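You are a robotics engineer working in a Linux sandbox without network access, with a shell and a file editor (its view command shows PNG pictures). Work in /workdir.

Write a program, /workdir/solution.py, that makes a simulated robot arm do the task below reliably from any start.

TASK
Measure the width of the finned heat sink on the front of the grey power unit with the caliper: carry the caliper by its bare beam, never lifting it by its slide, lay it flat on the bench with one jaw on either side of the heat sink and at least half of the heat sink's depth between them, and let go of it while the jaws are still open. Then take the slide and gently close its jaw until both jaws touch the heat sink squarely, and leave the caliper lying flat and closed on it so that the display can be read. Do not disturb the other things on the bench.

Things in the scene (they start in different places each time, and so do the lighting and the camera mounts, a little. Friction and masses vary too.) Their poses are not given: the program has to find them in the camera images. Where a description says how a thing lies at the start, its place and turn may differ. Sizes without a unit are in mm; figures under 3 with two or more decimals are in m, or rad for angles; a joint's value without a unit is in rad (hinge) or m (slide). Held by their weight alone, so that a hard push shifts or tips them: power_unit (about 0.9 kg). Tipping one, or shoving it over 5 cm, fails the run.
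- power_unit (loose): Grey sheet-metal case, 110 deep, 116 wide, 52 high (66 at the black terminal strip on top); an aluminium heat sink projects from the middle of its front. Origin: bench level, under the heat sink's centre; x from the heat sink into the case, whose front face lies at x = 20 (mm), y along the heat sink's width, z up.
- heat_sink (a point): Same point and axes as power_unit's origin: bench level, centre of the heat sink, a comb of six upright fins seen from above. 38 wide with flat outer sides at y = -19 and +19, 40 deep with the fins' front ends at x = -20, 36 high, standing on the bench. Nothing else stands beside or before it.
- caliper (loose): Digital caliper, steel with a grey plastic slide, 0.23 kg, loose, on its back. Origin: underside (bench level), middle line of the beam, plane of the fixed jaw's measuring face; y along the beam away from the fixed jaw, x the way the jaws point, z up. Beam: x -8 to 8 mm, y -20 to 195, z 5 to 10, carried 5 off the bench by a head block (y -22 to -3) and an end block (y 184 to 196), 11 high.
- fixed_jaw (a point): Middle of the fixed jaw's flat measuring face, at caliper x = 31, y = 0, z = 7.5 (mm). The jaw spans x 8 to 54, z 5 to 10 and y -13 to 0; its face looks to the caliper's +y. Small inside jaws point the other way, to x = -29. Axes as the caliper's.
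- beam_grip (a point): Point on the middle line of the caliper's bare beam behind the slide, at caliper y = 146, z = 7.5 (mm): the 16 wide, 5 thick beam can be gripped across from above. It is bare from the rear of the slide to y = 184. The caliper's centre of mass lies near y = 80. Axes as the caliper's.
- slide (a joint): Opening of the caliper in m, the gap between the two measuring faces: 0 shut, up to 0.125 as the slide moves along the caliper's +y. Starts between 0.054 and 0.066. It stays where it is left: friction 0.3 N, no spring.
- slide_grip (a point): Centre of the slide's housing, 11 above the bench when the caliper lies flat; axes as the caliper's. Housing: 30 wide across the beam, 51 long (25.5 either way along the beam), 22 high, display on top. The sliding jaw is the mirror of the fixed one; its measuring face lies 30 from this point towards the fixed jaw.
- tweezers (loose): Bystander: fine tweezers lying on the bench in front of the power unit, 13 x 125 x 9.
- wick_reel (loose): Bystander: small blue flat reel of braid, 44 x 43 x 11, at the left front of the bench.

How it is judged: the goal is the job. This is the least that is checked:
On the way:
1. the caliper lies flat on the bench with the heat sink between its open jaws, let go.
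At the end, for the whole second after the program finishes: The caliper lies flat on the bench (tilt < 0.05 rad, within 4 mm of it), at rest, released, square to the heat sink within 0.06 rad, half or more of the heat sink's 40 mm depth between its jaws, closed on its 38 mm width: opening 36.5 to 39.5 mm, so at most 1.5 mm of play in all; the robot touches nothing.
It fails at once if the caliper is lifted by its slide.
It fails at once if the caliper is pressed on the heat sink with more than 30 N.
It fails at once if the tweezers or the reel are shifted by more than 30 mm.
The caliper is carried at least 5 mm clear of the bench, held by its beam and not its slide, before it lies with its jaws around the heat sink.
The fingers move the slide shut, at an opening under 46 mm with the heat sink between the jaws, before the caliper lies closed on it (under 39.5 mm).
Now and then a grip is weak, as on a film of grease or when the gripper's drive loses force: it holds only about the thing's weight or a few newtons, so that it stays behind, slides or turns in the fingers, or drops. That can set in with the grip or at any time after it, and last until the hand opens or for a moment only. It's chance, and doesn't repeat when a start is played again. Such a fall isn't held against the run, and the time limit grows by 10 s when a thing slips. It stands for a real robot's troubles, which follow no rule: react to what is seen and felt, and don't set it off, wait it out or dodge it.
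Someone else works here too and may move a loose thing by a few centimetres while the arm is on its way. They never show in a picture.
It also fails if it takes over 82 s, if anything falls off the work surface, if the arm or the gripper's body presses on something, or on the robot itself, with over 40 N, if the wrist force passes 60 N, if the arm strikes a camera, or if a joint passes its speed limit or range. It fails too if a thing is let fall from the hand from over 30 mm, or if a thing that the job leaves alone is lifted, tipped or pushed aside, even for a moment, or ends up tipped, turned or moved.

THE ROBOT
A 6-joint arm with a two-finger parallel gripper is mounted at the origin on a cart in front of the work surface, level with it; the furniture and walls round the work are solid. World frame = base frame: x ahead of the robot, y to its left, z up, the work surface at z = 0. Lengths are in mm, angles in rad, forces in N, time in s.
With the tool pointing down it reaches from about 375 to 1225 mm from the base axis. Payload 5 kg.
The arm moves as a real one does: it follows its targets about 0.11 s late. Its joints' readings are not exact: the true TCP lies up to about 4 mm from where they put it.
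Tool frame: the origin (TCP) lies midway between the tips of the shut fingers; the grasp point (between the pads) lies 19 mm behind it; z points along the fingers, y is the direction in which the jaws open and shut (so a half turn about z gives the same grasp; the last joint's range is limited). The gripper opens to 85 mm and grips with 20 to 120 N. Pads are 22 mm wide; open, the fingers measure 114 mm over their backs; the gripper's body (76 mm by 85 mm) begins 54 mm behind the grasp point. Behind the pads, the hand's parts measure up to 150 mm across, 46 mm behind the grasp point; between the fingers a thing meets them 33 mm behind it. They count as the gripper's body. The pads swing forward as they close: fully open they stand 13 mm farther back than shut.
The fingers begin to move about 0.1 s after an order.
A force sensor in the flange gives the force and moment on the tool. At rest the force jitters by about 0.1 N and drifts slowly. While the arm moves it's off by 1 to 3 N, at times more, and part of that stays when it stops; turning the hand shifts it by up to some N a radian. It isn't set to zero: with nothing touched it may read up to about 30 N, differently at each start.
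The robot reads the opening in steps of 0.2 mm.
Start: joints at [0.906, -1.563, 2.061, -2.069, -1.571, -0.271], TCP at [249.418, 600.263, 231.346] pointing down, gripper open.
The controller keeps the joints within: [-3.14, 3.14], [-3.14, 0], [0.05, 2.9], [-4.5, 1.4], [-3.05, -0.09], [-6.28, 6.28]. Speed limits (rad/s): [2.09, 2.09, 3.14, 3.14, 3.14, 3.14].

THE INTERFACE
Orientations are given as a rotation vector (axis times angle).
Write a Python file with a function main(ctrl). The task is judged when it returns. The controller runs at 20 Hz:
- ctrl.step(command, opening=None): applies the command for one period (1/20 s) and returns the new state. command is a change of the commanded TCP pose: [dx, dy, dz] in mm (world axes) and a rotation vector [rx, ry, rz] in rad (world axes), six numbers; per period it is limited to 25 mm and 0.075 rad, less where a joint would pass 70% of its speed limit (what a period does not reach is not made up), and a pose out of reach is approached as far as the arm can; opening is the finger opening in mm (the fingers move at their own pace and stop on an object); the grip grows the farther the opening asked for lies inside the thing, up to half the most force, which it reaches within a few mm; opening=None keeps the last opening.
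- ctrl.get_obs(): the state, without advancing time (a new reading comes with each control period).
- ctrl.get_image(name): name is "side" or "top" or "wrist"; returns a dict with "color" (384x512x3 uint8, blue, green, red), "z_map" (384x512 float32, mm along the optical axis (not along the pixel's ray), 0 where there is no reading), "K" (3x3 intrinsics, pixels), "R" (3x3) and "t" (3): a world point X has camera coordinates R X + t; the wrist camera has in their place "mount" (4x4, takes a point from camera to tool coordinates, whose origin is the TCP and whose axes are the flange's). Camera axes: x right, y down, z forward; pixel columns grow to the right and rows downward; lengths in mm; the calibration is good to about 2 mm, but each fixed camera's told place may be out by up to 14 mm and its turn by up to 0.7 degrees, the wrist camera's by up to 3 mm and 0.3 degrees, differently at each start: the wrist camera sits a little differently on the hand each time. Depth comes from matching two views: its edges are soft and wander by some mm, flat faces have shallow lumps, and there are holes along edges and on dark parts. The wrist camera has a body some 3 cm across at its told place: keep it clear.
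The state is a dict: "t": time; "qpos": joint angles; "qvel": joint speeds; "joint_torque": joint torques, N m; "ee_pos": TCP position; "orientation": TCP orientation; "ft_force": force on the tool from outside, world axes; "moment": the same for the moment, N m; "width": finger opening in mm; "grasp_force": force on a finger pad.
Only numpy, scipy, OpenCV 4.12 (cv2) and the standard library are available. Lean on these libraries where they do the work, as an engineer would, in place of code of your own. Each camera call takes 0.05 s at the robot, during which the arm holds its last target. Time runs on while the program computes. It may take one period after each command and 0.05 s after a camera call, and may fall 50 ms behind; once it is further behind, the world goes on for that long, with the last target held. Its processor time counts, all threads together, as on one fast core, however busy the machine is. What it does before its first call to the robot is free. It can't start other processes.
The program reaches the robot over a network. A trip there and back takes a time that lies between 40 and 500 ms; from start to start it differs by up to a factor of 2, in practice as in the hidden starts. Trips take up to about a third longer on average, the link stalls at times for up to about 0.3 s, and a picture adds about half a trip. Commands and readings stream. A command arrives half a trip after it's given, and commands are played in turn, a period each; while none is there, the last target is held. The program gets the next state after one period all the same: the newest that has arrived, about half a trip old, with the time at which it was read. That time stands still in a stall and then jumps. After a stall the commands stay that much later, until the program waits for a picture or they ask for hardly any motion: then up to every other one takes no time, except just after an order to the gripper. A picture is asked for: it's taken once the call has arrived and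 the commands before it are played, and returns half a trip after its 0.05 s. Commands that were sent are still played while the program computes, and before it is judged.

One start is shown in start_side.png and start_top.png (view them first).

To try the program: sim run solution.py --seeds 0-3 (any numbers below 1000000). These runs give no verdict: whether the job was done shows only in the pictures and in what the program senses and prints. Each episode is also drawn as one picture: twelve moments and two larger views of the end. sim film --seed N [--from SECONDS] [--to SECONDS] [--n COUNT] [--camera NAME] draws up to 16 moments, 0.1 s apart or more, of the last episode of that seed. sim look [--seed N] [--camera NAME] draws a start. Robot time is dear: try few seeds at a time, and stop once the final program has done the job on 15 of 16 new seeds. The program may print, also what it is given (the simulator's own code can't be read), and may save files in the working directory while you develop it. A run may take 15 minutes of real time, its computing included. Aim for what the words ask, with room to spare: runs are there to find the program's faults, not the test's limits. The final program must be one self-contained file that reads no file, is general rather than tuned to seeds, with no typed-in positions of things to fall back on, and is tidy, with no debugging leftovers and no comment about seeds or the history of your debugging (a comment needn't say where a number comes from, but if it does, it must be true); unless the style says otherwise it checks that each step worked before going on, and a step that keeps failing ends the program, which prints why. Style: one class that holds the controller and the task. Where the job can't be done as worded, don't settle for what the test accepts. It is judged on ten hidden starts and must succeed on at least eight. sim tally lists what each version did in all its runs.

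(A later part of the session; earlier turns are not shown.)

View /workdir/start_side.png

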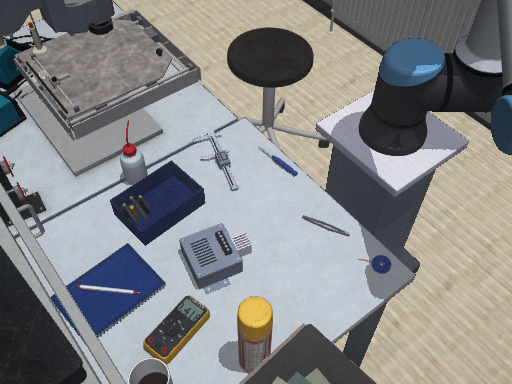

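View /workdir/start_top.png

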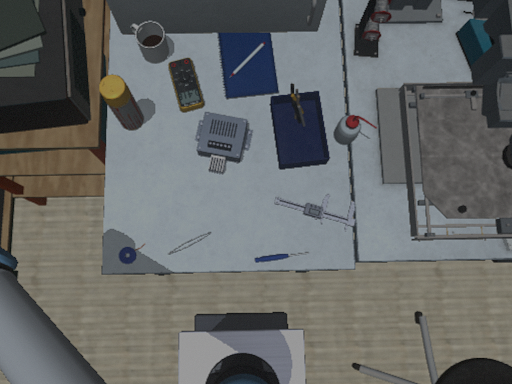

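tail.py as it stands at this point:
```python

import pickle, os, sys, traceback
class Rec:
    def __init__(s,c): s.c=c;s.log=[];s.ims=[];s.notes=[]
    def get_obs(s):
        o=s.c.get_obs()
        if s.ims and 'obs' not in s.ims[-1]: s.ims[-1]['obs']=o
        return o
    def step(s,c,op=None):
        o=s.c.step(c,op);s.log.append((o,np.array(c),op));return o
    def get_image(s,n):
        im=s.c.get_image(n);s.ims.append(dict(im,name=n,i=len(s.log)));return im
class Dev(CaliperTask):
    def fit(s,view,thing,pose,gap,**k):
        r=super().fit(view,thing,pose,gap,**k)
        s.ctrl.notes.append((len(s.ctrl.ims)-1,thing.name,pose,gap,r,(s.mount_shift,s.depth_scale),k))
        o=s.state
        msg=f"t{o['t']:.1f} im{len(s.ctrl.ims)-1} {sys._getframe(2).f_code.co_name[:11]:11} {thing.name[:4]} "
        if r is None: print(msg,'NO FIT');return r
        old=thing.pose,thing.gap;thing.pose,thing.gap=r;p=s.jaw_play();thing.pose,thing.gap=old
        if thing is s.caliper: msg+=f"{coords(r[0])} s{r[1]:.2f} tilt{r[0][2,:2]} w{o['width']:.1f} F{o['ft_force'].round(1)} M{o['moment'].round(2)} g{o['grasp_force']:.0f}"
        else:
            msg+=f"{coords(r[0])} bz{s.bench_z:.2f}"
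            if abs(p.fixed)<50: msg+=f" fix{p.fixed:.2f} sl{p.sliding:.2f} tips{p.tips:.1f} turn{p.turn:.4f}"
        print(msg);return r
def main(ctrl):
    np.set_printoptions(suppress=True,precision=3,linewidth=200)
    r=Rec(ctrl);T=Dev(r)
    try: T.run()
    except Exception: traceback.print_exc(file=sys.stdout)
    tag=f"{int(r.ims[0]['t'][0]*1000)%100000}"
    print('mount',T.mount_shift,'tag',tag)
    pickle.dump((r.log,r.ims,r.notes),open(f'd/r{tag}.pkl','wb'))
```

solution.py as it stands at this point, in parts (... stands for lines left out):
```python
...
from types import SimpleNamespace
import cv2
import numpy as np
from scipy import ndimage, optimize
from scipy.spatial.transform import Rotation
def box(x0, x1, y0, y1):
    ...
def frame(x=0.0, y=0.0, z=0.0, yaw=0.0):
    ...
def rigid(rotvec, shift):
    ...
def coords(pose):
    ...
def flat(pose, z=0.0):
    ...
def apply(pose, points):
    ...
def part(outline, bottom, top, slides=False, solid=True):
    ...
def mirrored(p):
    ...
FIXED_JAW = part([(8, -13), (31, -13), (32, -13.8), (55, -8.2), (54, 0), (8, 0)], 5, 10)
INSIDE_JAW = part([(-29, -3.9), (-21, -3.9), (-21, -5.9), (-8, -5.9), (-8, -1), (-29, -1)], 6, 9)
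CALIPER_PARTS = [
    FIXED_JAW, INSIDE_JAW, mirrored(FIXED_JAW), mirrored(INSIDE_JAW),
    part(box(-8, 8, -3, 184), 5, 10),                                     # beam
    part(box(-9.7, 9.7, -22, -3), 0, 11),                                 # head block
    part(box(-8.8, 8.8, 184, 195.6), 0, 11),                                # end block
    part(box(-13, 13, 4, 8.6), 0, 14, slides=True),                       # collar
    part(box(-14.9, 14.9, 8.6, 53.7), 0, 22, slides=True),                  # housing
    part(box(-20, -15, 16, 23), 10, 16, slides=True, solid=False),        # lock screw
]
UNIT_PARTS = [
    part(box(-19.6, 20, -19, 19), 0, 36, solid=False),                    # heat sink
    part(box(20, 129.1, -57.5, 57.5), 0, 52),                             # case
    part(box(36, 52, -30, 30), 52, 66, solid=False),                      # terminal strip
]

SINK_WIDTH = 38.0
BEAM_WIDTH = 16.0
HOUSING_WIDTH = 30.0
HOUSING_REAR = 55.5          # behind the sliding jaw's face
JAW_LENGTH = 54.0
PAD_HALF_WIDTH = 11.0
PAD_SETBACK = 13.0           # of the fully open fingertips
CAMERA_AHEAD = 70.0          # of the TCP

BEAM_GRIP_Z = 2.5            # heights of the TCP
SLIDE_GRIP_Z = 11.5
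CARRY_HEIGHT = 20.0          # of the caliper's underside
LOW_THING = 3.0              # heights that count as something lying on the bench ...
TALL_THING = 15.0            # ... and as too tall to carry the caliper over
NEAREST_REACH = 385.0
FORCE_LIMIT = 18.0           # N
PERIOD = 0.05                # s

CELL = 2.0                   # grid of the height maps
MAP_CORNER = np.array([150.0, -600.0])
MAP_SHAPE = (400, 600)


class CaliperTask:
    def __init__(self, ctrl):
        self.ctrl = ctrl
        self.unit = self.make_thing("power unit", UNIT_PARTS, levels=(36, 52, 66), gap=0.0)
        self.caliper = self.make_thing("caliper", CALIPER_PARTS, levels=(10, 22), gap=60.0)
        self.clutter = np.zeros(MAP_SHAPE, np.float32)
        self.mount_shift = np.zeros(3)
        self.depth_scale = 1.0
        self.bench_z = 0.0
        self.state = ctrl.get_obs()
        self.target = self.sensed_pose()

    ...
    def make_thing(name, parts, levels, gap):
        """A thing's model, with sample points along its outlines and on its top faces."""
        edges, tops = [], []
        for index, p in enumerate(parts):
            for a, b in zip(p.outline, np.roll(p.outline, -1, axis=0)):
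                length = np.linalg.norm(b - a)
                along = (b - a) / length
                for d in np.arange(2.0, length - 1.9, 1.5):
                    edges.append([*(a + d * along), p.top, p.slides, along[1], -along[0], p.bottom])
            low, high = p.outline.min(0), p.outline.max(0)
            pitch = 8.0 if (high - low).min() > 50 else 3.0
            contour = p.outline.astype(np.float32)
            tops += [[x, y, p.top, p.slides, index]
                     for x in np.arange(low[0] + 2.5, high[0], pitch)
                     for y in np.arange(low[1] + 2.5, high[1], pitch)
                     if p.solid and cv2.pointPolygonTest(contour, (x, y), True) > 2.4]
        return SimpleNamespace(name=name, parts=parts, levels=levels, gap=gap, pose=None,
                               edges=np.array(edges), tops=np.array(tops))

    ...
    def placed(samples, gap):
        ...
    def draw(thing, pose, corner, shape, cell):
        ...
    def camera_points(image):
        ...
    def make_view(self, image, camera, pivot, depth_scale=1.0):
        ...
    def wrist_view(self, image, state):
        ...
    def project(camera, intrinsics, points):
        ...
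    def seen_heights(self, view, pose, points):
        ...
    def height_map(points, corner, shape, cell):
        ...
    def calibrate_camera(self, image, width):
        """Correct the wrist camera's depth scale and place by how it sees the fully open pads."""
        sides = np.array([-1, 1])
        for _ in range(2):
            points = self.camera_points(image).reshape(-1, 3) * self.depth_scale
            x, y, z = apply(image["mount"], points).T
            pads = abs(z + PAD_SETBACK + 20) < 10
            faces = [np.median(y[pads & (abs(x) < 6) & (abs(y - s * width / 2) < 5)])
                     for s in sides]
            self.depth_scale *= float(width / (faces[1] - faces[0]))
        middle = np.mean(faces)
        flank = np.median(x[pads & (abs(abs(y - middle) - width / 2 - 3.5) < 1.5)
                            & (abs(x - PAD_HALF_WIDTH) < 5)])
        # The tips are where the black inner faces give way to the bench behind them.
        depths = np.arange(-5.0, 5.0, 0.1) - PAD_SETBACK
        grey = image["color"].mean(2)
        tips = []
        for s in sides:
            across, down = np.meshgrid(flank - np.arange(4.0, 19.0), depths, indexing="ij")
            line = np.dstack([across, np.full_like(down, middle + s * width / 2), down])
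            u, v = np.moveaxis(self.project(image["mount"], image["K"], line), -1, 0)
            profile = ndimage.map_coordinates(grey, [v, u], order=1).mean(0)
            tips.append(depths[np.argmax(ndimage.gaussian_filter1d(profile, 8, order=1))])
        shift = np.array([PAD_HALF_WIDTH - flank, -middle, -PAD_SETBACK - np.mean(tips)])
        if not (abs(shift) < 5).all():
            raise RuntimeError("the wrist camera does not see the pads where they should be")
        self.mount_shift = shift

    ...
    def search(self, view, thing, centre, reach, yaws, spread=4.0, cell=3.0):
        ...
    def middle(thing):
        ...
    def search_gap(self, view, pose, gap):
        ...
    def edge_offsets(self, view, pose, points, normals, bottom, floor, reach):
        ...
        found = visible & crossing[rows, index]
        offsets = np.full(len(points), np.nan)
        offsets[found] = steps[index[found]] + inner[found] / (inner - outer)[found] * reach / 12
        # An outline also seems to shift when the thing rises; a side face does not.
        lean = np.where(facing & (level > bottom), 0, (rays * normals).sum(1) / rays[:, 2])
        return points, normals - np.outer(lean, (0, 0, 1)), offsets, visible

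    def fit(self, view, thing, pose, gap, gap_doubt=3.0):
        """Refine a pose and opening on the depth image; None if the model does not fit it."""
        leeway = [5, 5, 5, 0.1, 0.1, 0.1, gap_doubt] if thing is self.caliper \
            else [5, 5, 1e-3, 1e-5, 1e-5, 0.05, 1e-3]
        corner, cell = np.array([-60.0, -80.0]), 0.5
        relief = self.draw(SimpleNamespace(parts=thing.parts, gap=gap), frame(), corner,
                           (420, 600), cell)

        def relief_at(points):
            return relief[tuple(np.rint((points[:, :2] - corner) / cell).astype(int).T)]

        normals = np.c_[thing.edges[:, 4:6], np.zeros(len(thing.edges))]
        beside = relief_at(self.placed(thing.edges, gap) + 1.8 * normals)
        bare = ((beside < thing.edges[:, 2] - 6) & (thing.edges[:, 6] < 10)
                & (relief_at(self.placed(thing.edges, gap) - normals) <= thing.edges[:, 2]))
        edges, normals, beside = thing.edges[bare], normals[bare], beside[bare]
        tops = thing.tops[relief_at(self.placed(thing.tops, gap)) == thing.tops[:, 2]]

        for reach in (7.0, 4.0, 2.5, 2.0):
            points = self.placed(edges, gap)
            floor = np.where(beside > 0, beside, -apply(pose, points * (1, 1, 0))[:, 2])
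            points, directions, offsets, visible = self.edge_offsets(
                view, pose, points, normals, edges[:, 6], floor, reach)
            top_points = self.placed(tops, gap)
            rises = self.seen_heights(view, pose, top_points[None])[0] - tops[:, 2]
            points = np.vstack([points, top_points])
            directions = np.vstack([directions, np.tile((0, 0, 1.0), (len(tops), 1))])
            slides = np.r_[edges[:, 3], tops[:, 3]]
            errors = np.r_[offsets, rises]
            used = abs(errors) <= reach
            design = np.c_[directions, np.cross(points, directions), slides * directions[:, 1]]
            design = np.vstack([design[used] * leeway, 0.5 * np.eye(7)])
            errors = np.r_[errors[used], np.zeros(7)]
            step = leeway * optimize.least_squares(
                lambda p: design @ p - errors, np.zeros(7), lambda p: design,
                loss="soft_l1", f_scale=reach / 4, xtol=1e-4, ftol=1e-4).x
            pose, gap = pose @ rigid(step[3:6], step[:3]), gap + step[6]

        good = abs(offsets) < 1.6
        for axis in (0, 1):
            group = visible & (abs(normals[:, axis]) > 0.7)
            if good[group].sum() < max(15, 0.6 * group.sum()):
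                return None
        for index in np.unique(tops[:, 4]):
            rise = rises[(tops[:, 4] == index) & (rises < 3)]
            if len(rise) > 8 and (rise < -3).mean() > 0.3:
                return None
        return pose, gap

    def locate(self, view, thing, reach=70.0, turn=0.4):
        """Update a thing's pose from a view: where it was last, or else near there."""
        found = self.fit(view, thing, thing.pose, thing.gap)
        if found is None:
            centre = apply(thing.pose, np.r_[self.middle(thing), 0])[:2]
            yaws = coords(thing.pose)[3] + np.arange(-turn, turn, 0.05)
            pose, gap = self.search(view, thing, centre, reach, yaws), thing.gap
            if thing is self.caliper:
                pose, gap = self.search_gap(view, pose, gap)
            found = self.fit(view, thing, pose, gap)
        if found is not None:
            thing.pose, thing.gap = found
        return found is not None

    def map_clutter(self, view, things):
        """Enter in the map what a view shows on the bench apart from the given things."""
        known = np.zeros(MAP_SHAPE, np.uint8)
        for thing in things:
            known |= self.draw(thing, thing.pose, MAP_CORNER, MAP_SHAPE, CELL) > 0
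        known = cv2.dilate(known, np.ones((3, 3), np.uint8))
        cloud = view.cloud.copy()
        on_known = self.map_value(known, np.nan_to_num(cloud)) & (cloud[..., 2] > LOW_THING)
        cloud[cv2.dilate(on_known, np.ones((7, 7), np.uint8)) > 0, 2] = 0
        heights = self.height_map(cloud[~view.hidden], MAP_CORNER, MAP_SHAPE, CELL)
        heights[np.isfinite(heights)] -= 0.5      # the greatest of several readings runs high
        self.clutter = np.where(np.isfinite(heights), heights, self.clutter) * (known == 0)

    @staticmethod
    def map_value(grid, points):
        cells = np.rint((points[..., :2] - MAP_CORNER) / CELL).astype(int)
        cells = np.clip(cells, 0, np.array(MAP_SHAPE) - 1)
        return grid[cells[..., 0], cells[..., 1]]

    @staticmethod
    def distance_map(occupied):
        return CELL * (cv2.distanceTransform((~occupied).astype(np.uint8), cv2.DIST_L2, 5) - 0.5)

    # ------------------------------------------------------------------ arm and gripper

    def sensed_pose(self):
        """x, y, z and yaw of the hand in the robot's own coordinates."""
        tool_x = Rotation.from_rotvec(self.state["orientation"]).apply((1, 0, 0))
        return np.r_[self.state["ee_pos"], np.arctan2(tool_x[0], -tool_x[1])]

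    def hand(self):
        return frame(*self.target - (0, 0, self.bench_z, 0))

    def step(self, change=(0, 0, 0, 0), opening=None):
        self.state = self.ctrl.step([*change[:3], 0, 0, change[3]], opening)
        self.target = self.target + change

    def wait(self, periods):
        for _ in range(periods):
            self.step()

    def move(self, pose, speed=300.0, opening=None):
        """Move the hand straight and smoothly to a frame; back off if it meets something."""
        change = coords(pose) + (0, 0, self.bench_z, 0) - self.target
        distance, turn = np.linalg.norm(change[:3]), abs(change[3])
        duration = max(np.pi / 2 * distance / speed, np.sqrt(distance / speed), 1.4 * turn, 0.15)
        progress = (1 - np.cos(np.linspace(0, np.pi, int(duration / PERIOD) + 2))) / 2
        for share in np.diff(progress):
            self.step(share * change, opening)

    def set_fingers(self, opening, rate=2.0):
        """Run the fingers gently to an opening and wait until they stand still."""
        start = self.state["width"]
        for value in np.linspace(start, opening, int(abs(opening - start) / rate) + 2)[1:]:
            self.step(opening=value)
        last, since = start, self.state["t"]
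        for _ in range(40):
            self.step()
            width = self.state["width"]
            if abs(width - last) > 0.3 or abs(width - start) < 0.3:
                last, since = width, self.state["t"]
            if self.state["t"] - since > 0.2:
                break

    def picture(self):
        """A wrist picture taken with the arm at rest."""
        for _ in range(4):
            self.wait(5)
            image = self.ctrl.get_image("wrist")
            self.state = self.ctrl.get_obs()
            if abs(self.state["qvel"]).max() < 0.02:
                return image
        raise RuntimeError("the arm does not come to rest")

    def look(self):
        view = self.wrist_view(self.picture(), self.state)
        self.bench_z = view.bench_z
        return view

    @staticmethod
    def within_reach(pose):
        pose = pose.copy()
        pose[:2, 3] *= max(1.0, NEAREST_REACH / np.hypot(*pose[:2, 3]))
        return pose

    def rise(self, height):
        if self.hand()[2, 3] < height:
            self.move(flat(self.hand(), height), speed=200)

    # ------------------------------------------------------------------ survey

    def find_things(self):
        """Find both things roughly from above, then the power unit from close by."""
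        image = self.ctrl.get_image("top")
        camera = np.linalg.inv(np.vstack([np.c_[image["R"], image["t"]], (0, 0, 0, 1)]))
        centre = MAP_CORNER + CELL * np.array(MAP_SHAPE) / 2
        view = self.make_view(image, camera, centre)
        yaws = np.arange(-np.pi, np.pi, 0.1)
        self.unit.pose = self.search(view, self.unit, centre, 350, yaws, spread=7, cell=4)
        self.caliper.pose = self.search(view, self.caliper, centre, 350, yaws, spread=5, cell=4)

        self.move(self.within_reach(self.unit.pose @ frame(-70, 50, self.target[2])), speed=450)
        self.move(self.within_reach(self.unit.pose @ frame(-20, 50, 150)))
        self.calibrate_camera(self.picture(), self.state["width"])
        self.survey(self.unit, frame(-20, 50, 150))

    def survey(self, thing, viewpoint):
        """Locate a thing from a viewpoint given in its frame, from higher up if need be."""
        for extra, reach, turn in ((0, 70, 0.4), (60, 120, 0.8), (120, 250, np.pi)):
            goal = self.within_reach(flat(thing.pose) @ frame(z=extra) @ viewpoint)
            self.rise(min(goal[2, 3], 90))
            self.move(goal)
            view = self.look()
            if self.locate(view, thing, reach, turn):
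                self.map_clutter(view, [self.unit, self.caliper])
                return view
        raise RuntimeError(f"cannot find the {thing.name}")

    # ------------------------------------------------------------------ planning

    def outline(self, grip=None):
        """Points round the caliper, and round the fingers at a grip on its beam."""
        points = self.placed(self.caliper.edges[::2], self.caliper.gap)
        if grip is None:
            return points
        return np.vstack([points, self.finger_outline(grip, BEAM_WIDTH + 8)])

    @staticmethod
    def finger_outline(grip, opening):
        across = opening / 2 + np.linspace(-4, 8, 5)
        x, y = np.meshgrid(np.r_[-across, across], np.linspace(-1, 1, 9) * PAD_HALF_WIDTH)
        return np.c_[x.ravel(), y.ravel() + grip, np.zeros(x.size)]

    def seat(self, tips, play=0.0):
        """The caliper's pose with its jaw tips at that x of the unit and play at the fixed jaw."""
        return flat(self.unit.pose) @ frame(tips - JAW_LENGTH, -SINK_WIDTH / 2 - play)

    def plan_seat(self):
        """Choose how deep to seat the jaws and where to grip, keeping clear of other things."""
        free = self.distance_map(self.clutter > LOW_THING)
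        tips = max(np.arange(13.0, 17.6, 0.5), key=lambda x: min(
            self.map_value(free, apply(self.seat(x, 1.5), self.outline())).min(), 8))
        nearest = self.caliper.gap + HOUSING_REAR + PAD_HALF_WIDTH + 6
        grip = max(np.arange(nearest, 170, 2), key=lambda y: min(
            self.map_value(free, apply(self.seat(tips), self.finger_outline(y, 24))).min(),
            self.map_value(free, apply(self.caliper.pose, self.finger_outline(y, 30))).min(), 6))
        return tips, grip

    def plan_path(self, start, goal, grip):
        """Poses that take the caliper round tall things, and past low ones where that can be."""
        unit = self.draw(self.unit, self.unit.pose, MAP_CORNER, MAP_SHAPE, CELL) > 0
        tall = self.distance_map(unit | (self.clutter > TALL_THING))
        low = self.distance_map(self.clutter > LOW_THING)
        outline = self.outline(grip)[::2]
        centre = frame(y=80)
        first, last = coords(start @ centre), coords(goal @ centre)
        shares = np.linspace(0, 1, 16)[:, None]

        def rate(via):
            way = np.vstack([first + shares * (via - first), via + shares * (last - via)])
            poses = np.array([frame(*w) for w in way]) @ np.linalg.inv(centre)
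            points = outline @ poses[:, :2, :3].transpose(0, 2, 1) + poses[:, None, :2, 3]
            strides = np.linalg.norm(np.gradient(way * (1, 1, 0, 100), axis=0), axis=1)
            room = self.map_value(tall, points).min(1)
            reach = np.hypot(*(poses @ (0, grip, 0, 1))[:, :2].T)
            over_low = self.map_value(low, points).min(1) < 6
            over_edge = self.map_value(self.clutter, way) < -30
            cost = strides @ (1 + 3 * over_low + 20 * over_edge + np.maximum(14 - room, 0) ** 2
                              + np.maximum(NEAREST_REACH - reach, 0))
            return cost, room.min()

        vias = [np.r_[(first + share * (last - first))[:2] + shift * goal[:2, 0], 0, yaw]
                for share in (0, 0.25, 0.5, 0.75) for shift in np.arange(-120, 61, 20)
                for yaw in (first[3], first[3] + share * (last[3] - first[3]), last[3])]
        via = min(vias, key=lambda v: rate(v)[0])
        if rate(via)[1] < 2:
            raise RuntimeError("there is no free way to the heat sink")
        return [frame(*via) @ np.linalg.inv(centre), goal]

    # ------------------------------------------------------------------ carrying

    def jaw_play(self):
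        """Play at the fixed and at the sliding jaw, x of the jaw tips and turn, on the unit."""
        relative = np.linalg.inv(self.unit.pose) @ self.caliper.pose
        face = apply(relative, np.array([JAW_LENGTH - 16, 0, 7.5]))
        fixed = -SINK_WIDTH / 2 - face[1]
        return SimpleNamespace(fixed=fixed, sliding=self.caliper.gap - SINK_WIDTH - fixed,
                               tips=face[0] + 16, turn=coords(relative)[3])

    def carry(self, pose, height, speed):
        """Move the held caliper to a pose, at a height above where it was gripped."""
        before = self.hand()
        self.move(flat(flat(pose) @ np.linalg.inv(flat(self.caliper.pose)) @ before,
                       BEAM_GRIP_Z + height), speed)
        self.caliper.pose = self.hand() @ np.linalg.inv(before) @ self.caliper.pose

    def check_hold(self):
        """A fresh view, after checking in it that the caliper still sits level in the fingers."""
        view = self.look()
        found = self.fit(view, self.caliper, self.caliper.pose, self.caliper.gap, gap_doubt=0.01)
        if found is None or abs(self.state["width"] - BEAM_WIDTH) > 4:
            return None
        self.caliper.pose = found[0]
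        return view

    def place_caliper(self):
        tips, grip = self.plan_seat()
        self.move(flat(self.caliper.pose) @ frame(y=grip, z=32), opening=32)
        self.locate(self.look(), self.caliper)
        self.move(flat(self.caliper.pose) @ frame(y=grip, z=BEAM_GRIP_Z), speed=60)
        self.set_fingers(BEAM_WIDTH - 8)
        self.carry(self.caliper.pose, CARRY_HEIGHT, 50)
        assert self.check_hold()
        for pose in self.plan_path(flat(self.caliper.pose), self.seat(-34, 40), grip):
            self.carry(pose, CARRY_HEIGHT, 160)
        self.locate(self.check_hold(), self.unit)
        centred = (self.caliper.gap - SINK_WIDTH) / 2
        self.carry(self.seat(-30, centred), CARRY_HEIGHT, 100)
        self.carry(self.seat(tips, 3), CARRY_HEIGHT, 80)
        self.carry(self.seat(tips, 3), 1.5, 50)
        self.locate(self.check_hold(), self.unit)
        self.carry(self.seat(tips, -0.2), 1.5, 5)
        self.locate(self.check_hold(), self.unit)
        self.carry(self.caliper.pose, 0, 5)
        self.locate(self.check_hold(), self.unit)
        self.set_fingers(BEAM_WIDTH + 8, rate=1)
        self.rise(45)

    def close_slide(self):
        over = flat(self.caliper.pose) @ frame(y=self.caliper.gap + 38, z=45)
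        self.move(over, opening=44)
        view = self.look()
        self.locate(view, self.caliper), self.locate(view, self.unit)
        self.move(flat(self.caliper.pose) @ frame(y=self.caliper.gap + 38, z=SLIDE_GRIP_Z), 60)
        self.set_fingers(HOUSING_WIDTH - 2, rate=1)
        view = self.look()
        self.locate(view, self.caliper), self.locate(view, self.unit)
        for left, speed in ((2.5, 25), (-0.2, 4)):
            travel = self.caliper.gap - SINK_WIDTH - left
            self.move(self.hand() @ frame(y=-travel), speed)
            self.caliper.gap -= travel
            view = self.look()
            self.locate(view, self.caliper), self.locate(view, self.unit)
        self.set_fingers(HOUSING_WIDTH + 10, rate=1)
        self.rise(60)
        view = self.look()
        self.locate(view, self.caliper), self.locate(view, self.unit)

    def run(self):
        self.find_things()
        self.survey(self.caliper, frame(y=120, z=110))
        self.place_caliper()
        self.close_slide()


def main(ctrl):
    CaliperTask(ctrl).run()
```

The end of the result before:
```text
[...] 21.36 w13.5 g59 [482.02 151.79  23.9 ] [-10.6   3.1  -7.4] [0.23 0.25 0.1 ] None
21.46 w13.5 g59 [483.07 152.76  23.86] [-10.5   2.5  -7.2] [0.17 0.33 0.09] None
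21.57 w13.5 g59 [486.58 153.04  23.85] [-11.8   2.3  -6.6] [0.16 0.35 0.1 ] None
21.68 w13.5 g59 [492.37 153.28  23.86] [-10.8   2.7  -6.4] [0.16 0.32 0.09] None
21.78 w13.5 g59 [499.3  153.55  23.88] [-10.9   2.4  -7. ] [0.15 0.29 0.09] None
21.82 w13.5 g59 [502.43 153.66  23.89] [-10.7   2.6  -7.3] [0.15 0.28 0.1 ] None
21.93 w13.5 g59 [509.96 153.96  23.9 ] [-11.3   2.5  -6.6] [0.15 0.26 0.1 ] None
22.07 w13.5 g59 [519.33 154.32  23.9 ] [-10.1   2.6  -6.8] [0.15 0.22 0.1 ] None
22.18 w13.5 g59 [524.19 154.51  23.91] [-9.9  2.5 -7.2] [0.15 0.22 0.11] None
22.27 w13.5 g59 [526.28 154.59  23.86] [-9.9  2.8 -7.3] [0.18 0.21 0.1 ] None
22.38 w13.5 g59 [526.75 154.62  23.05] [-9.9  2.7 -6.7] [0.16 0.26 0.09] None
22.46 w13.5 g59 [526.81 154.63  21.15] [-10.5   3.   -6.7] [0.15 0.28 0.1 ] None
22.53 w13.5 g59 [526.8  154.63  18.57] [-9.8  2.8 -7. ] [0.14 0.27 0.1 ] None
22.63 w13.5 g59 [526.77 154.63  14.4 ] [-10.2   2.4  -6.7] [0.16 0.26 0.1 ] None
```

```bash
cd /workdir; python3 - <<'E'
s=open('solution.py').read()
def rep(a,b):
    global s
    assert s.count(a)==1,(a,s.count(a))
    s=s.replace(a,b)
a=s.index('BEAM_GRIP_Z = ');b=s.index('CELL = 2.0')
s=s[:a]+'''BEAM_GRIP_Z = 2.5            # heights of the TCP
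SLIDE_GRIP_Z = 11.5
SLIDE_GRIP_Y = 38.0          # behind the sliding jaw's face, clear of the lock screw
UNIT_VIEWPOINT = frame(-20, 50, 150)
CALIPER_VIEWPOINT = frame(0, 122, 145)
CARRY_HEIGHT = 20.0          # of the caliper's underside
LOW_THING = 3.0              # height that counts as something lying on the bench ...
TALL_THING = 15.0            # ... and as too tall to carry the caliper over
SEAT_DEPTHS = np.arange(13.0, 17.1, 0.5)     # x of the jaw tips on the unit; the case is at 20
MOST_PUSH = 36.0             # of the unit, to make room
NEAREST_REACH = 385.0
FORCE_LIMIT = 25.0           # N
TOUCH_MOMENT = 0.12          # N m, about half a newton at the fingertips
TOUCH_LEAD = 0.28            # most that the target runs ahead of the sensed hand near a contact
PERIOD = 0.05                # s
ATTEMPTS = 5

'''+s[b:]
rep("CAMERA_AHEAD = 70.0          # of the TCP\n","FINGER_THICKNESS = 13.5\n")
rep("JAW_LENGTH = 54.0\n","JAW_LENGTH = 54.0\n")
rep("SINK_WIDTH = 38.0\n","SINK_WIDTH = 38.0\nSINK_FRONT = -20.0\n")
rep('''        self.bench_z = 0.0
''','''        self.tip_contrast = 0.0
        self.bench_z = 0.0
        self.grip_y = 0.0
        self.carrying = False
        self.pushed = 0.0
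''')
rep('''gap=gap, pose=None,''','''gap=gap,
                               pose=None, located=False,''')
rep("located=False,\n                               edges","located=False,\n                               edges")
a=s.index('        tips = []\n');b=s.index('        if not (abs(shift) < 5)')
s=s[:a]+'''        for s in sides:
            across, down = np.meshgrid(flank - np.arange(4.0, 19.0), depths, indexing="ij")
            line = np.dstack([across, np.full_like(down, middle + s * width / 2), down])
            u, v = np.moveaxis(self.project(image["mount"], image["K"], line), -1, 0)
            profile = ndimage.map_coordinates(grey, [v, u], order=1).mean(0)
            self.tip_contrast += ndimage.gaussian_filter1d(profile, 8, order=1)
        tips = depths[np.argmax(self.tip_contrast)]
        shift = np.array([PAD_HALF_WIDTH - flank, -middle, -PAD_SETBACK - tips])
'''+s[b:]
rep("(abs(shift) < 5).all()","(abs(shift) < 4.8).all()")
rep('''    def fit(self, view, thing, pose, gap, gap_doubt=3.0):
        """Refine a pose and opening on the depth image; None if the model does not fit it."""
        leeway = [5, 5, 5, 0.1, 0.1, 0.1, gap_doubt] if thing is self.caliper \\
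            else [5, 5, 1e-3, 1e-5, 1e-5, 0.05, 1e-3]
''','''    def shows_fixed_jaw(self, view, pose):
        points = np.array([[(x, y, FIXED_JAW.top) for x in range(10, 50, 5) for y in (-12, 2)]])
        return np.isfinite(self.seen_heights(view, pose, points)).mean() > 0.6

    def fit(self, view, thing, pose, gap):
        """Refine a pose and opening on the depth image; None if the model does not fit it."""
        # The unit stays on the bench; the opening changes only if both jaws are in view.
        if thing is self.caliper:
            leeway = [5, 5, 5, 0.1, 0.1, 0.1, 3 if self.shows_fixed_jaw(view, pose) else 1e-3]
        else:
            leeway = [5, 5, 1e-3, 1e-5, 1e-5, 0.05, 1e-3]
''')
s=s[:s.index('    def locate(')]
s+='''    def locate(self, view, thing, reach=70.0, turn=0.4):
        """Update a thing's pose from a view: where it was last, or else near there."""
        found = self.fit(view, thing, thing.pose, thing.gap) if thing.located else None
        if found is None:
            centre = apply(thing.pose, np.r_[self.middle(thing), 0])[:2]
            yaws = coords(thing.pose)[3] + np.arange(-turn, turn, 0.05)
            pose, gap = self.search(view, thing, centre, reach, yaws), thing.gap
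            if thing is self.caliper:
                pose, gap = self.search_gap(view, pose, gap)
            found = self.fit(view, thing, pose, gap)
        if found is not None:
            (thing.pose, thing.gap), thing.located = found, True
        return found is not None

    def map_clutter(self, view):
        """Enter in the map what a view shows on the bench apart from the unit and the caliper."""
        cloud, hidden = view.cloud.copy(), view.hidden.copy()
        covered = np.zeros(MAP_SHAPE, bool)
        for thing in (self.unit, self.caliper):
            model = self.draw(thing, thing.pose, MAP_CORNER, MAP_SHAPE, CELL)
            footprint = self.distance_map(model > 0) < (2 if thing.located else 24)
            own = (self.map_value(footprint, np.nan_to_num(view.cloud))
                   & (view.cloud[..., 2] > thing.pose[2, 3] + LOW_THING))
            own = cv2.dilate(own.astype(np.uint8), np.ones((7, 7), np.uint8)) > 0
            if self.carrying:
                hidden |= own
            else:
                cloud[own, 2] = 0
                covered |= footprint
        heights = self.height_map(cloud[~hidden], MAP_CORNER, MAP_SHAPE, CELL)
        heights -= 0.5      # the greatest of several noisy readings runs high
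        self.clutter = np.where(np.isfinite(heights), heights, self.clutter) * ~covered

    @staticmethod
    def map_value(grid, points):
        cells = np.rint((points[..., :2] - MAP_CORNER) / CELL).astype(int)
        cells = np.clip(cells, 0, np.array(MAP_SHAPE) - 1)
        return grid[cells[..., 0], cells[..., 1]]

    @staticmethod
    def distance_map(occupied):
        return CELL * (cv2.distanceTransform((~occupied).astype(np.uint8), cv2.DIST_L2, 5) - 0.5)

    def clutter_distance(self, height):
        """Distance to the nearest thing of that height; specks of depth noise are left out."""
        _, labels, stats, _ = cv2.connectedComponentsWithStats(
            (self.clutter > height).astype(np.uint8))
        return self.distance_map((labels > 0) & (stats[labels, cv2.CC_STAT_AREA] > 5))

    # ------------------------------------------------------------------ arm and gripper

    def sensed_pose(self):
        """x, y, z and yaw of the hand in the robot's own coordinates."""
        tool_x = Rotation.from_rotvec(self.state["orientation"]).apply((1, 0, 0))
        return np.r_[self.state["ee_pos"], np.arctan2(tool_x[0], -tool_x[1])]

    def hand(self):
        return frame(*self.target - (0, 0, self.bench_z, 0))

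    def step(self, change=(0, 0, 0, 0), opening=None):
        self.state = self.ctrl.step([*change[:3], 0, 0, change[3]], opening)
        self.target = self.target + change

    def wait(self, periods):
        for _ in range(periods):
            self.step()

    def move(self, pose, speed=300.0, opening=None):
        """Move the hand straight and smoothly to a frame; go back if it presses on something."""
        change = coords(pose) + (0, 0, self.bench_z, 0) - self.target
        distance, turn = np.linalg.norm(change[:3]), abs(change[3])
        duration = max(np.pi / 2 * distance / speed, np.sqrt(distance / speed), 1.3 * turn, 0.15)
        shares = np.diff(1 - np.cos(np.linspace(0, np.pi, int(duration / PERIOD) + 2))) / 2
        force = self.state["ft_force"]
        for done, share in enumerate(shares):
            self.step(share * change, opening)
            if np.linalg.norm(self.state["ft_force"] - force) > FORCE_LIMIT:
                for undo in shares[done::-1]:
                    self.step(-undo * change)
                raise RuntimeError("the hand ran into something")
            if self.carrying and self.state["width"] < BEAM_WIDTH - 6:
                raise RuntimeError("the caliper dropped out of the fingers")

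    def rise(self, height, opening=None):
        if self.hand()[2, 3] < height:
            self.move(flat(self.hand(), height), 200, opening)

    def touch(self, sign, expected):
        """Edge along the hand's y until a jaw is felt to meet the heat sink; return the travel."""
        across, along = self.hand()[:3, 0], sign * self.hand()[:3, 1]
        start, travel, hits = self.state["ee_pos"], 0.0, 0
        unloaded = -sign * self.state["moment"] @ across
        for _ in range(200):
            sensed = (self.state["ee_pos"] - start) @ along
            load = -sign * self.state["moment"] @ across - unloaded
            if sensed < expected - 1.4:
                unloaded += 0.3 * load
                load = 0.0
            hits = hits + 1 if load > TOUCH_MOMENT else 0
            if hits == 3:
                return travel
            if sensed > expected + 1.5:
                break
            allowed = travel if hits else max(expected - 0.9, sensed + TOUCH_LEAD)
            stride = np.clip(allowed - travel, 0, 0.25)
            self.step(np.r_[stride * along, 0])
            travel += stride
        raise RuntimeError("the jaw did not meet the heat sink where it should")

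    def run_fingers(self, opening, rate, done):
        """Run the fingers gently to an opening; tell whether the state came to satisfy done."""
        start = self.state["width"]
        for value in np.linspace(start, opening, int(abs(opening - start) / rate) + 2)[1:]:
            self.step(opening=value)
        for _ in range(30):
            self.step()
            if done(self.state):
                return True
        return False

    def grip(self, width, squeeze):
        self.run_fingers(width - squeeze, 1.5, lambda state: state["grasp_force"] > 12)
        self.wait(2)
        if self.state["grasp_force"] < 12 or not width - 5 < self.state["width"] < width + 2:
            raise RuntimeError("the fingers did not get a firm grip")

    def release(self, opening):
        self.carrying = False
        if not self.run_fingers(opening, 1.0, lambda state: state["width"] > opening - 3):
            raise RuntimeError("the fingers do not open")

    def look(self):
        """A wrist view taken with the arm at rest."""
        for _ in range(4):
            self.wait(6)
            image = self.ctrl.get_image("wrist")
            self.state = self.ctrl.get_obs()
            if abs(self.state["qvel"]).max() < 0.02:
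                break
        else:
            raise RuntimeError("the arm does not come to rest")
        if np.linalg.norm(self.state["ee_pos"] - self.target[:3]) > 3:
            self.target = self.sensed_pose()
        if self.state["width"] > 85:
            self.calibrate_camera(image, self.state["width"])
        view = self.wrist_view(image, self.state)
        self.bench_z = view.bench_z
        return view

    @staticmethod
    def within_reach(pose):
        pose = pose.copy()
        pose[:2, 3] *= max(1.0, NEAREST_REACH / np.hypot(*pose[:2, 3]))
        return pose

    # ------------------------------------------------------------------ survey

    def find_roughly(self):
        """Find both things with the top camera and bring the hand round to the unit's front."""
        image = self.ctrl.get_image("top")
        camera = np.linalg.inv(np.vstack([np.c_[image["R"], image["t"]], (0, 0, 0, 1)]))
        centre = MAP_CORNER + CELL * np.array(MAP_SHAPE) / 2
        view = self.make_view(image, camera, centre)
        yaws = np.arange(-np.pi, np.pi, 0.1)
        self.unit.pose = self.search(view, self.unit, centre, 350, yaws, spread=7, cell=4)
        self.caliper.pose = self.search(view, self.caliper, centre, 350, yaws, spread=5, cell=4)
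        self.move(self.within_reach(self.unit.pose @ frame(-70, 50, self.target[2])), 450)

    def survey(self, thing, viewpoint):
        """Locate a thing from a viewpoint given in its frame, from higher up if need be."""
        self.rise(80)
        misses = 0
        for _ in range(5):
            self.move(self.within_reach(flat(thing.pose, 70 * misses) @ viewpoint))
            view = self.look()
            if not self.locate(view, thing, 80 * (1 + misses), (0.4, 0.9, np.pi)[misses]):
                misses += 1
                if misses == 3:
                    break
            elif misses or (thing is self.caliper and not self.shows_fixed_jaw(view, thing.pose)):
                misses = 0
            else:
                self.map_clutter(view)
                return
        raise RuntimeError(f"cannot find the {thing.name}")

    def inspect(self):
        """Locate both things from where the hand is; return how the jaws lie on the heat sink."""
        view = self.look()
        for thing in (self.caliper, self.unit):
            if not self.locate(view, thing):
                raise RuntimeError(f"lost sight of the {thing.name}")
        return self.jaws()

    def jaws(self):
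        """Play at each jaw, x of the jaw tips and the caliper's turn, in the unit's frame."""
        relative = np.linalg.inv(self.unit.pose) @ self.caliper.pose
        face = apply(relative, np.array([JAW_LENGTH - 16, 0, 7.5]))
        fixed, turn = -SINK_WIDTH / 2 - face[1], coords(relative)[3]
        sliding, tips = self.caliper.gap - SINK_WIDTH - fixed, face[0] + 16
        astride = min(fixed, sliding) > -1 and -30 < tips < 21 and abs(turn) < 0.15
        level = abs(relative[2, 3]) < 1.5 and np.hypot(*relative[2, :2]) < 0.025
        seated = astride and level and fixed < 0.9 and tips > 6 and abs(turn) < 0.025
        return SimpleNamespace(fixed=fixed, sliding=sliding, tips=tips, turn=turn,
                               astride=astride, seated=seated)

    # ------------------------------------------------------------------ planning

    def outline(self):
        return self.placed(self.caliper.edges[::2], self.caliper.gap)

    @staticmethod
    def finger_outline(grip_y, opening):
        across = opening / 2 + np.linspace(-4, 8, 5)
        x, y = np.meshgrid(np.r_[-across, across], np.linspace(-1, 1, 9) * PAD_HALF_WIDTH)
        return np.c_[x.ravel(), y.ravel() + grip_y, np.zeros(x.size)]

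    def seat(self, tips, play=0.0):
        """The caliper's pose with its jaw tips at that x of the unit and play at the fixed jaw."""
        return flat(self.unit.pose) @ frame(tips - JAW_LENGTH, -SINK_WIDTH / 2 - play)

    def seat_room(self, depths):
        """Room round the seated caliper, its slide open or shut, for each x of the jaw tips."""
        free = self.clutter_distance(LOW_THING)
        points = np.vstack([self.placed(self.caliper.edges[::2], gap)
                            for gap in np.linspace(SINK_WIDTH, self.caliper.gap, 4)])
        return np.array([self.map_value(free, apply(self.seat(tips, 1.5), points)).min()
                         for tips in depths])

    def choose_depth(self):
        room = self.seat_room(SEAT_DEPTHS)
        if room.max() < 0.5:
            raise RuntimeError("there is no room for the caliper in front of the heat sink")
        return SEAT_DEPTHS[np.argmax(np.minimum(room, 8))]

    def choose_grip(self):
        """The place on the bare beam nearest the slide that leaves the fingers room at both ends."""
        free = self.clutter_distance(LOW_THING)
        seat = self.seat(self.choose_depth())
        nearest = min(self.caliper.gap + HOUSING_REAR + PAD_HALF_WIDTH + 6, 169)
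        return max(np.arange(nearest, 170, 2), key=lambda y: min(
            self.map_value(free, apply(seat, self.finger_outline(y, 24))).min(),
            self.map_value(free, apply(self.caliper.pose, self.finger_outline(y, 32))).min(), 5))

    def plan_path(self, start, goal):
        """Stops, each with a flag for checking the hold there, round tall and past low things."""
        unit = self.draw(self.unit, self.unit.pose, MAP_CORNER, MAP_SHAPE, CELL) > 0
        tall = np.minimum(self.distance_map(unit), self.clutter_distance(TALL_THING))
        low = self.clutter_distance(LOW_THING)
        outline = np.vstack([self.outline(), self.finger_outline(self.grip_y, 24)])[::2]
        centre = frame(y=80)
        first, last = coords(start @ centre), coords(goal @ centre)
        legs = 16
        shares = np.linspace(0, 1, legs)[:, None]

        def rate(via):
            way = np.vstack([first + shares * (via - first), via + shares * (last - via)])
            poses = np.array([frame(*w) for w in way]) @ np.linalg.inv(centre)
            points = outline @ poses[:, :2, :3].transpose(0, 2, 1) + poses[:, None, :2, 3]
            strides = np.linalg.norm(np.gradient(way * (1, 1, 0, 100), axis=0), axis=1)
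            room = self.map_value(tall, points).min(1)
            reach = np.hypot(*(poses @ (0, self.grip_y, 0, 1))[:, :2].T)
            over_low = self.map_value(low, points).min(1) < 6
            over_edge = self.map_value(self.clutter, way) < -30
            cost = strides @ (1 + 3 * over_low + 20 * over_edge + np.maximum(12 - room, 0) ** 2
                              + np.maximum(NEAREST_REACH - reach, 0))
            direct = via is first
            return SimpleNamespace(cost=cost - 60 * direct, room=room, over_low=over_low,
                                   poses=poses, direct=direct)

        vias = [np.r_[(first + share * (last - first))[:2] + shift * goal[:2, 0], 0, yaw]
                for share in (0, 0.25, 0.5, 0.75) for shift in np.arange(-120, 61, 20)
                for yaw in (first[3], first[3] + share * (last[3] - first[3]), last[3])]
        best = min(map(rate, [first, *vias]), key=lambda path: path.cost)
        if best.room.min() < min(2, best.room[0]):
            raise RuntimeError("there is no free way to the heat sink")
        stops = {} if best.direct else {legs - 1: False}
        before_low = np.argmax(best.over_low) - 1
        if before_low > 0 and np.linalg.norm(best.poses[before_low] - start) > 40:
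            stops[before_low] = True
        return [(best.poses[i], stops[i]) for i in sorted(stops)] + [(goal, False)]

    # ------------------------------------------------------------------ the job

    def make_room(self):
        """If something lies where the caliper must go, ease the unit back from it."""
        if self.seat_room(SEAT_DEPTHS).max() >= 2.5:
            return
        self.survey(self.unit, UNIT_VIEWPOINT @ frame(x=90))
        pushes = np.arange(0.0, MOST_PUSH - self.pushed)
        free = self.clutter_distance(LOW_THING + 3)
        back = np.array([(134, y, 0) for y in range(-72, 73, 4)])
        behind = [self.map_value(free, apply(self.unit.pose @ frame(x=p), back)).min()
                  for p in pushes]
        pushes = pushes[np.minimum.accumulate(behind) > 2]
        room = self.seat_room(SEAT_DEPTHS[-1] + pushes)
        if not (room >= 0.5).any():
            raise RuntimeError("the unit cannot be moved back far enough to make room")
        push = pushes[np.argmax(np.minimum(room, 6))]
        if push == 0:
            return
        print(f"something lies where the caliper must go: easing the unit back {push:.0f} mm")
        contact = SINK_FRONT - FINGER_THICKNESS
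        self.move(flat(self.unit.pose) @ frame(x=contact - 12, z=85), opening=0)
        before = self.unit.pose
        if not self.locate(self.look(), self.unit) or np.linalg.norm(self.unit.pose - before) > 4:
            raise RuntimeError("the power unit has moved")
        for x, z, speed in ((-8, 16, 100), (push, 16, 25), (push - 10, 16, 60)):
            self.move(flat(self.unit.pose) @ frame(x=contact + x, z=z), speed)
        self.pushed += push
        self.unit.pose = self.unit.pose @ frame(x=push)
        self.survey(self.unit, UNIT_VIEWPOINT)

    def underside(self, y):
        return apply(self.caliper.pose, np.array([0, y, 0]))[2]

    def carry(self, pose, height, speed):
        """Move the held caliper to a pose, with its underside at a height below the fingers."""
        before = self.hand()
        z = before[2, 3] + height - self.underside(self.grip_y)
        try:
            self.move(flat(flat(pose) @ np.linalg.inv(flat(self.caliper.pose)) @ before, z), speed)
        finally:
            self.caliper.pose = self.hand() @ np.linalg.inv(before) @ self.caliper.pose

    def check_hold(self):
        """A fresh view, after checking in it that the caliper still sits level in the fingers."""
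        view = self.look()
        found = self.fit(view, self.caliper, self.caliper.pose, self.caliper.gap)
        if found is None or np.hypot(*found[0][2, :2]) > 0.045 or self.state["grasp_force"] < 12:
            raise RuntimeError("the caliper slipped in the fingers")
        self.caliper.pose = found[0]
        return view

    def pick_up(self):
        """Take the caliper by its bare beam and lift it clear of the bench."""
        self.grip_y = self.choose_grip()
        self.rise(45)
        for _ in range(3):
            self.move(flat(self.caliper.pose) @ frame(y=self.grip_y, z=36), 250, opening=32)
            before = self.caliper.pose
            if not self.locate(self.look(), self.caliper):
                raise RuntimeError("lost sight of the caliper")
            if np.linalg.norm(self.caliper.pose - before) < 4:
                break
            self.grip_y = self.choose_grip()
        else:
            raise RuntimeError("the caliper does not stay in its place")
        z = BEAM_GRIP_Z + max(self.underside(self.grip_y), 0)
        self.move(flat(self.caliper.pose) @ frame(y=self.grip_y, z=z), 70)
        self.grip(BEAM_WIDTH, squeeze=8)
        self.carrying = True
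        self.carry(self.caliper.pose, CARRY_HEIGHT, 60)
        self.check_hold()

    def bring_astride(self):
        """Carry the caliper to the unit's front, look at it again and line the jaws up on it."""
        jaws = self.jaws()
        if -30 < jaws.tips < 25 and abs(jaws.turn) < 0.7 and -50 < jaws.fixed < 80:
            self.carry(self.caliper.pose @ frame(x=-jaws.tips - 38), CARRY_HEIGHT, 80)
        trail = [flat(self.caliper.pose)]
        for pose, check in self.plan_path(trail[0], self.seat(-34, 40)):
            self.carry(pose, CARRY_HEIGHT, 170)
            trail.append(pose)
            if check:
                self.check_hold()
        for _ in range(3):
            view, before = self.check_hold(), self.unit.pose
            if not self.locate(view, self.unit):
                break
            self.map_clutter(view)
            if self.seat_room(SEAT_DEPTHS).max() < 0.5:
                break
            if np.linalg.norm(self.unit.pose - before) < 8:
                self.carry(self.seat(-30, (self.caliper.gap - SINK_WIDTH) / 2), CARRY_HEIGHT, 100)
                return
            for pose, _ in self.plan_path(flat(self.caliper.pose), self.seat(-34, 40)):
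                self.carry(pose, CARRY_HEIGHT, 100)
        for pose in trail[::-1]:
            self.carry(pose, CARRY_HEIGHT, 170)
        raise RuntimeError("the power unit is not where the caliper can be laid round it")

    def lay_down(self):
        """Lay the held caliper round the heat sink, its fixed jaw just touching, and let go."""
        seat = self.seat(self.choose_depth(), play=3.5)
        droop = max(self.underside(self.grip_y) - self.underside(-22), 0)
        self.carry(seat, CARRY_HEIGHT, 90)
        self.carry(seat, droop + 1.5, 60)
        found = self.fit(self.check_hold(), self.unit, self.unit.pose, 0.0)
        if found is None or np.linalg.norm(found[0] - self.unit.pose) > 2:
            raise RuntimeError("the power unit has moved")
        self.unit.pose[:2, 3] = found[0][:2, 3]     # this view is too close to improve the yaw
        travel = self.touch(1, self.jaws().fixed)
        self.caliper.pose = self.caliper.pose @ frame(y=travel)
        self.carry(self.caliper.pose, 0.3, 12)
        self.release(BEAM_WIDTH + 8)
        self.caliper.pose = flat(self.caliper.pose)

    def hover_over_slide(self):
        self.rise(36)
        self.move(flat(self.caliper.pose) @ frame(y=self.caliper.gap + SLIDE_GRIP_Y, z=55),
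                  150, opening=HOUSING_WIDTH + 12)

    def take_slide(self):
        self.move(flat(self.caliper.pose)
                  @ frame(y=self.caliper.gap + SLIDE_GRIP_Y, z=SLIDE_GRIP_Z), 80)
        self.grip(HOUSING_WIDTH, squeeze=2)

    def shift_slide(self, travel, speed):
        self.move(self.hand() @ frame(y=travel), speed)
        self.caliper.gap += travel

    def open_slide(self):
        """Open jaws that stand too narrow to be laid round the heat sink."""
        self.hover_over_slide()
        if not self.locate(self.look(), self.caliper):
            raise RuntimeError("lost sight of the caliper")
        self.take_slide()
        self.shift_slide(SINK_WIDTH + 20 - self.caliper.gap, 30)
        self.release(HOUSING_WIDTH + 10)
        self.survey(self.caliper, CALIPER_VIEWPOINT)
        if self.caliper.gap < SINK_WIDTH + 12:
            raise RuntimeError("the slide did not open")

    def close_slide(self):
        """Close the sliding jaw on the heat sink, let go and check the result."""
        self.hover_over_slide()
        jaws = self.inspect()
        if not jaws.seated:
            raise RuntimeError("the caliper does not lie squarely against the heat sink")
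        self.take_slide()
        self.shift_slide(-max(jaws.sliding - 3, 0), 25)
        jaws = self.inspect()
        if not jaws.seated or jaws.sliding > 6:
            raise RuntimeError("the slide did not follow the fingers, or the beam went with it")
        self.caliper.gap -= self.touch(-1, jaws.sliding)
        if self.caliper.gap > SINK_WIDTH + 0.3:
            self.shift_slide(SINK_WIDTH - self.caliper.gap, 2)
        self.release(HOUSING_WIDTH + 10)
        self.rise(55)
        if not self.inspect().seated or abs(self.caliper.gap - SINK_WIDTH) > 0.8:
            raise RuntimeError("the jaws are not closed squarely on the heat sink")

    def let_go(self):
        """After a failed step: lower what the fingers still hold, and open them."""
        self.wait(10)
        if self.carrying and self.state["width"] > BEAM_WIDTH - 6:
            self.carrying = False
            fingers = apply(self.hand(), self.finger_outline(0, 24))
            z = BEAM_GRIP_Z + 4 + max(self.map_value(self.clutter, fingers).max() - 2, 0)
            if z < self.hand()[2, 3]:
                self.move(flat(self.hand(), z), 30)
        if self.hand()[2, 3] < 34:
            self.release(BEAM_WIDTH + 10 if self.state["width"] < 25 else HOUSING_WIDTH + 10)
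        self.carrying = False
        self.caliper.pose = flat(self.caliper.pose)

    def attempt(self):
        """Do what is left of the job, starting from a fresh look at both things."""
        self.survey(self.unit, UNIT_VIEWPOINT)
        self.survey(self.caliper, CALIPER_VIEWPOINT)
        if not self.jaws().seated:
            if self.caliper.gap < SINK_WIDTH + 12:
                self.open_slide()
            if not self.jaws().astride:
                self.make_room()
            self.pick_up()
            if not self.jaws().astride:
                self.bring_astride()
            self.lay_down()
        self.close_slide()

    def run(self):
        self.find_roughly()
        for attempt in range(ATTEMPTS):
            try:
                if attempt:
                    self.let_go()
                self.attempt()
            except RuntimeError as trouble:
                print(f"attempt {attempt + 1} failed: {trouble}")
                continue
            self.move(self.within_reach(flat(self.hand(), 200) @ frame(x=-60)))
            self.wait(6)
            print(f"the caliper is closed on the heat sink; opening {self.caliper.gap:.1f} mm")
            return
        self.let_go()
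        self.rise(120)
        print(f"giving up after {ATTEMPTS} attempts")


def main(ctrl):
    CaliperTask(ctrl).run()
'''
open('solution.py','w').write(s)
t=open('tail.py').read()
t=t.replace('jaw_play','jaws').replace("def main(ctrl):","""    def touch(s,sign,e):
        t=s.state['t'];r=super().touch(sign,e);print(f"  touch {sign} expected {e:.2f} got {r:.2f} in {s.state['t']-t:.1f}s");return r
    def choose_grip(s):
        r=super().choose_grip();print('  grip',round(r,1),'room',s.seat_room(SEAT_DEPTHS[[0,-1]]));return r
    def plan_path(s,a,b):
        r=super().plan_path(a,b);print('  path',[(coords(p).round(1).tolist(),c) for p,c in r]);return r
def main(ctrl):""").replace("precision=3","precision=3").replace(""" F{o['ft_force'].round(1)} M{o['moment'].round(2)}""","")
t=t.replace("    pickle.dump((r.log,r.ims,r.notes)","    r.notes.append((T.clutter,T.unit.pose))\n    pickle.dump((r.log,r.ims,r.notes)")
open('tail.py','w').write(t)
E
cat solution.py tail.py > dev.py; sim run dev.py --seeds 3,36 | tee o.txt
```

```text
seed 3: ran (36.39 s, 1.18 s of it while the program computed)
  peaks (forces smoothed over 0.04 s; joint_speed as a share of its limit): {'wrist_N': 7.68, 'joint_speed': 0.3}; upsets: ['caliper was moved 25 mm at 7.1 s']
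  printed:
    t6.1 im1 survey      powe [577.13   40.802  -0.      0.035] bz1.45
    t8.1 im2 survey      cali [ 388.617 -156.417    0.055   -0.634] s63.02 tilt[-0.009 -0.001] w85.5 g0
      grip 135.5 room [63.744 60.557]
    t9.9 im3 pick_up     cali [ 388.27  -155.984   -0.014   -0.637] s63.02 tilt[-0.004  0.   ] w32.0 g0
    t13.5 im4 pick_up     cali [ 388.166 -155.648   17.101   -0.64 ] s63.02 tilt[-0.003  0.018] w13.5 g59
      path [([491.3, -21.3, 0.0, 0.0], False)]
    t15.9 im5 bring_astri cali [491.415 -21.292  17.497   0.038] s63.02 tilt[-0.006  0.018] w13.5 g59
    t15.9 im5 bring_astri powe [576.757  41.571  -0.      0.04 ] bz1.12 fix40.63 sl-15.61 tips-33.7 turn-0.0020
    t18.7 im6 lay_down    cali [536.621  17.479   1.765   0.039] s63.02 tilt[-0.003  0.018] w13.5 g59
    t18.7 im6 attempt     powe [576.752  41.344  -0.      0.037] bz1.10 fix3.41 sl21.61 tips13.0 turn0.0023
      touch 1 expected 3.40 got 3.32 in 2.6s
    t24.6 im7 inspect     cali [536.56   20.844   0.034   0.038] s62.57 tilt[-0.001  0.   ] w42.0 g0
    t24.6 im7 inspect     powe [576.806  41.085  -0.      0.027] bz1.38 fix-0.26 sl24.83 tips13.2 turn0.0104
    t28.8 im8 inspect     cali [536.785  20.614   0.015   0.036] s41.02 tilt[-0.004  0.001] w28.9 g40
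    t28.8 im8 inspect     powe [576.646  40.726  -0.001   0.029] bz1.11 fix-0.32 sl3.33 tips13.6 turn0.0066
      touch -1 expected 3.33 got 3.29 in 2.5s
    t33.6 im9 inspect     cali [536.788  20.375   0.026   0.037] s38.02 tilt[-0.001  0.   ] w40.0 g0
    t33.6 im9 inspect     powe [576.731  40.39   -0.001   0.033] bz1.37 fix-0.46 sl0.49 tips13.4 turn0.0042
    the caliper is closed on the heat sink; opening 38.0 mm
    mount [ 0.128 -0.715  2.4  ] tag 3553
seed 36: ran (45.93 s, 1.28 s of it while the program computed)
  peaks (forces smoothed over 0.04 s; joint_speed as a share of its limit): {'wrist_N': 7.29, 'joint_speed': 0.35}
  printed:
    t6.0 im1 survey      powe [433.885  80.638   0.     -0.054] bz0.15
    t8.3 im2 survey      cali [ 389.996 -253.782    0.229   -0.414] s57.31 tilt[-0.008 -0.001] w85.5 g0
    t10.6 im3 survey      powe [434.072  81.234   0.     -0.054] bz0.91
    something lies where the caliper must go: easing the unit back 21 mm
    t12.2 im4 make_room   powe [433.395  80.76    0.     -0.057] bz0.71
    t17.4 im5 survey      powe [454.269  79.644   0.     -0.052] bz0.86
      grip 129.8 room [3. 7.]
    t19.9 im6 pick_up     cali [ 390.233 -253.098    0.25    -0.416] s57.31 tilt[ 0.    -0.001] w32.0 g0
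    t23.0 im7 pick_up     cali [ 390.188 -252.701   17.692   -0.416] s57.31 tilt[-0.006  0.014] w13.8 g59
      path [([390.7, -126.4, 0.0, -0.1], True), ([390.8, -117.0, 0.0, -0.1], False), ([363.3, 25.3, 0.0, -0.1], False)]
    t25.2 im8 bring_astri cali [ 390.818 -126.365   18.297   -0.075] s57.31 tilt[-0.006  0.014] w13.8 g59
    t27.4 im9 bring_astri cali [363.297  25.324  18.267  -0.053] s57.31 tilt[-0.006  0.014] w13.8 g59
    t27.4 im9 bring_astri powe [454.461  80.495   0.     -0.054] bz0.44 fix41.09 sl-21.78 tips-34.0 turn0.0006
    t30.1 im10 lay_down    cali [416.281  60.057   1.997  -0.054] s57.31 tilt[-0.008  0.013] w13.8 g59
    t30.1 im10 attempt     powe [454.474  80.79    0.     -0.054] bz0.35 fix3.85 sl15.46 tips17.0 turn-0.0002
      touch 1 expected 3.85 got 3.94 in 2.4s
    t35.5 im11 inspect     cali [416.281  63.572   0.071  -0.056] s57.18 tilt[-0.003  0.001] w42.0 g0
    t35.5 im11 inspect     powe [454.35   80.415   0.     -0.056] bz0.60 fix-0.04 sl19.21 tips17.0 turn-0.0005
    t39.0 im12 inspect     cali [416.612  63.775   0.052  -0.057] s40.93 tilt[-0.004  0.002] w28.9 g40
    t39.0 im12 inspect     powe [454.394  80.514   0.     -0.063] bz0.40 fix-0.13 sl3.06 tips17.4 turn0.0063
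      touch -1 expected 3.06 got 3.12 in 2.1s
    t43.2 im13 inspect     cali [416.323  63.325   0.075  -0.055] s38.16 tilt[-0.003  0.   ] w40.0 g0
    t43.2 im13 inspect     powe [454.331  80.072   0.     -0.058] bz0.82 fix-0.17 sl0.33 tips17.0 turn0.0024
    the caliper is closed on the heat sink; opening 38.2 mm
    mount [ 0.093 -1.634 -0.3  ] tag 87069
seed 3 drawn, picture: /workdir/pics/film_10_3.png
seed 36 drawn, picture: /workdir/pics/film_10_36.png
2 run
```

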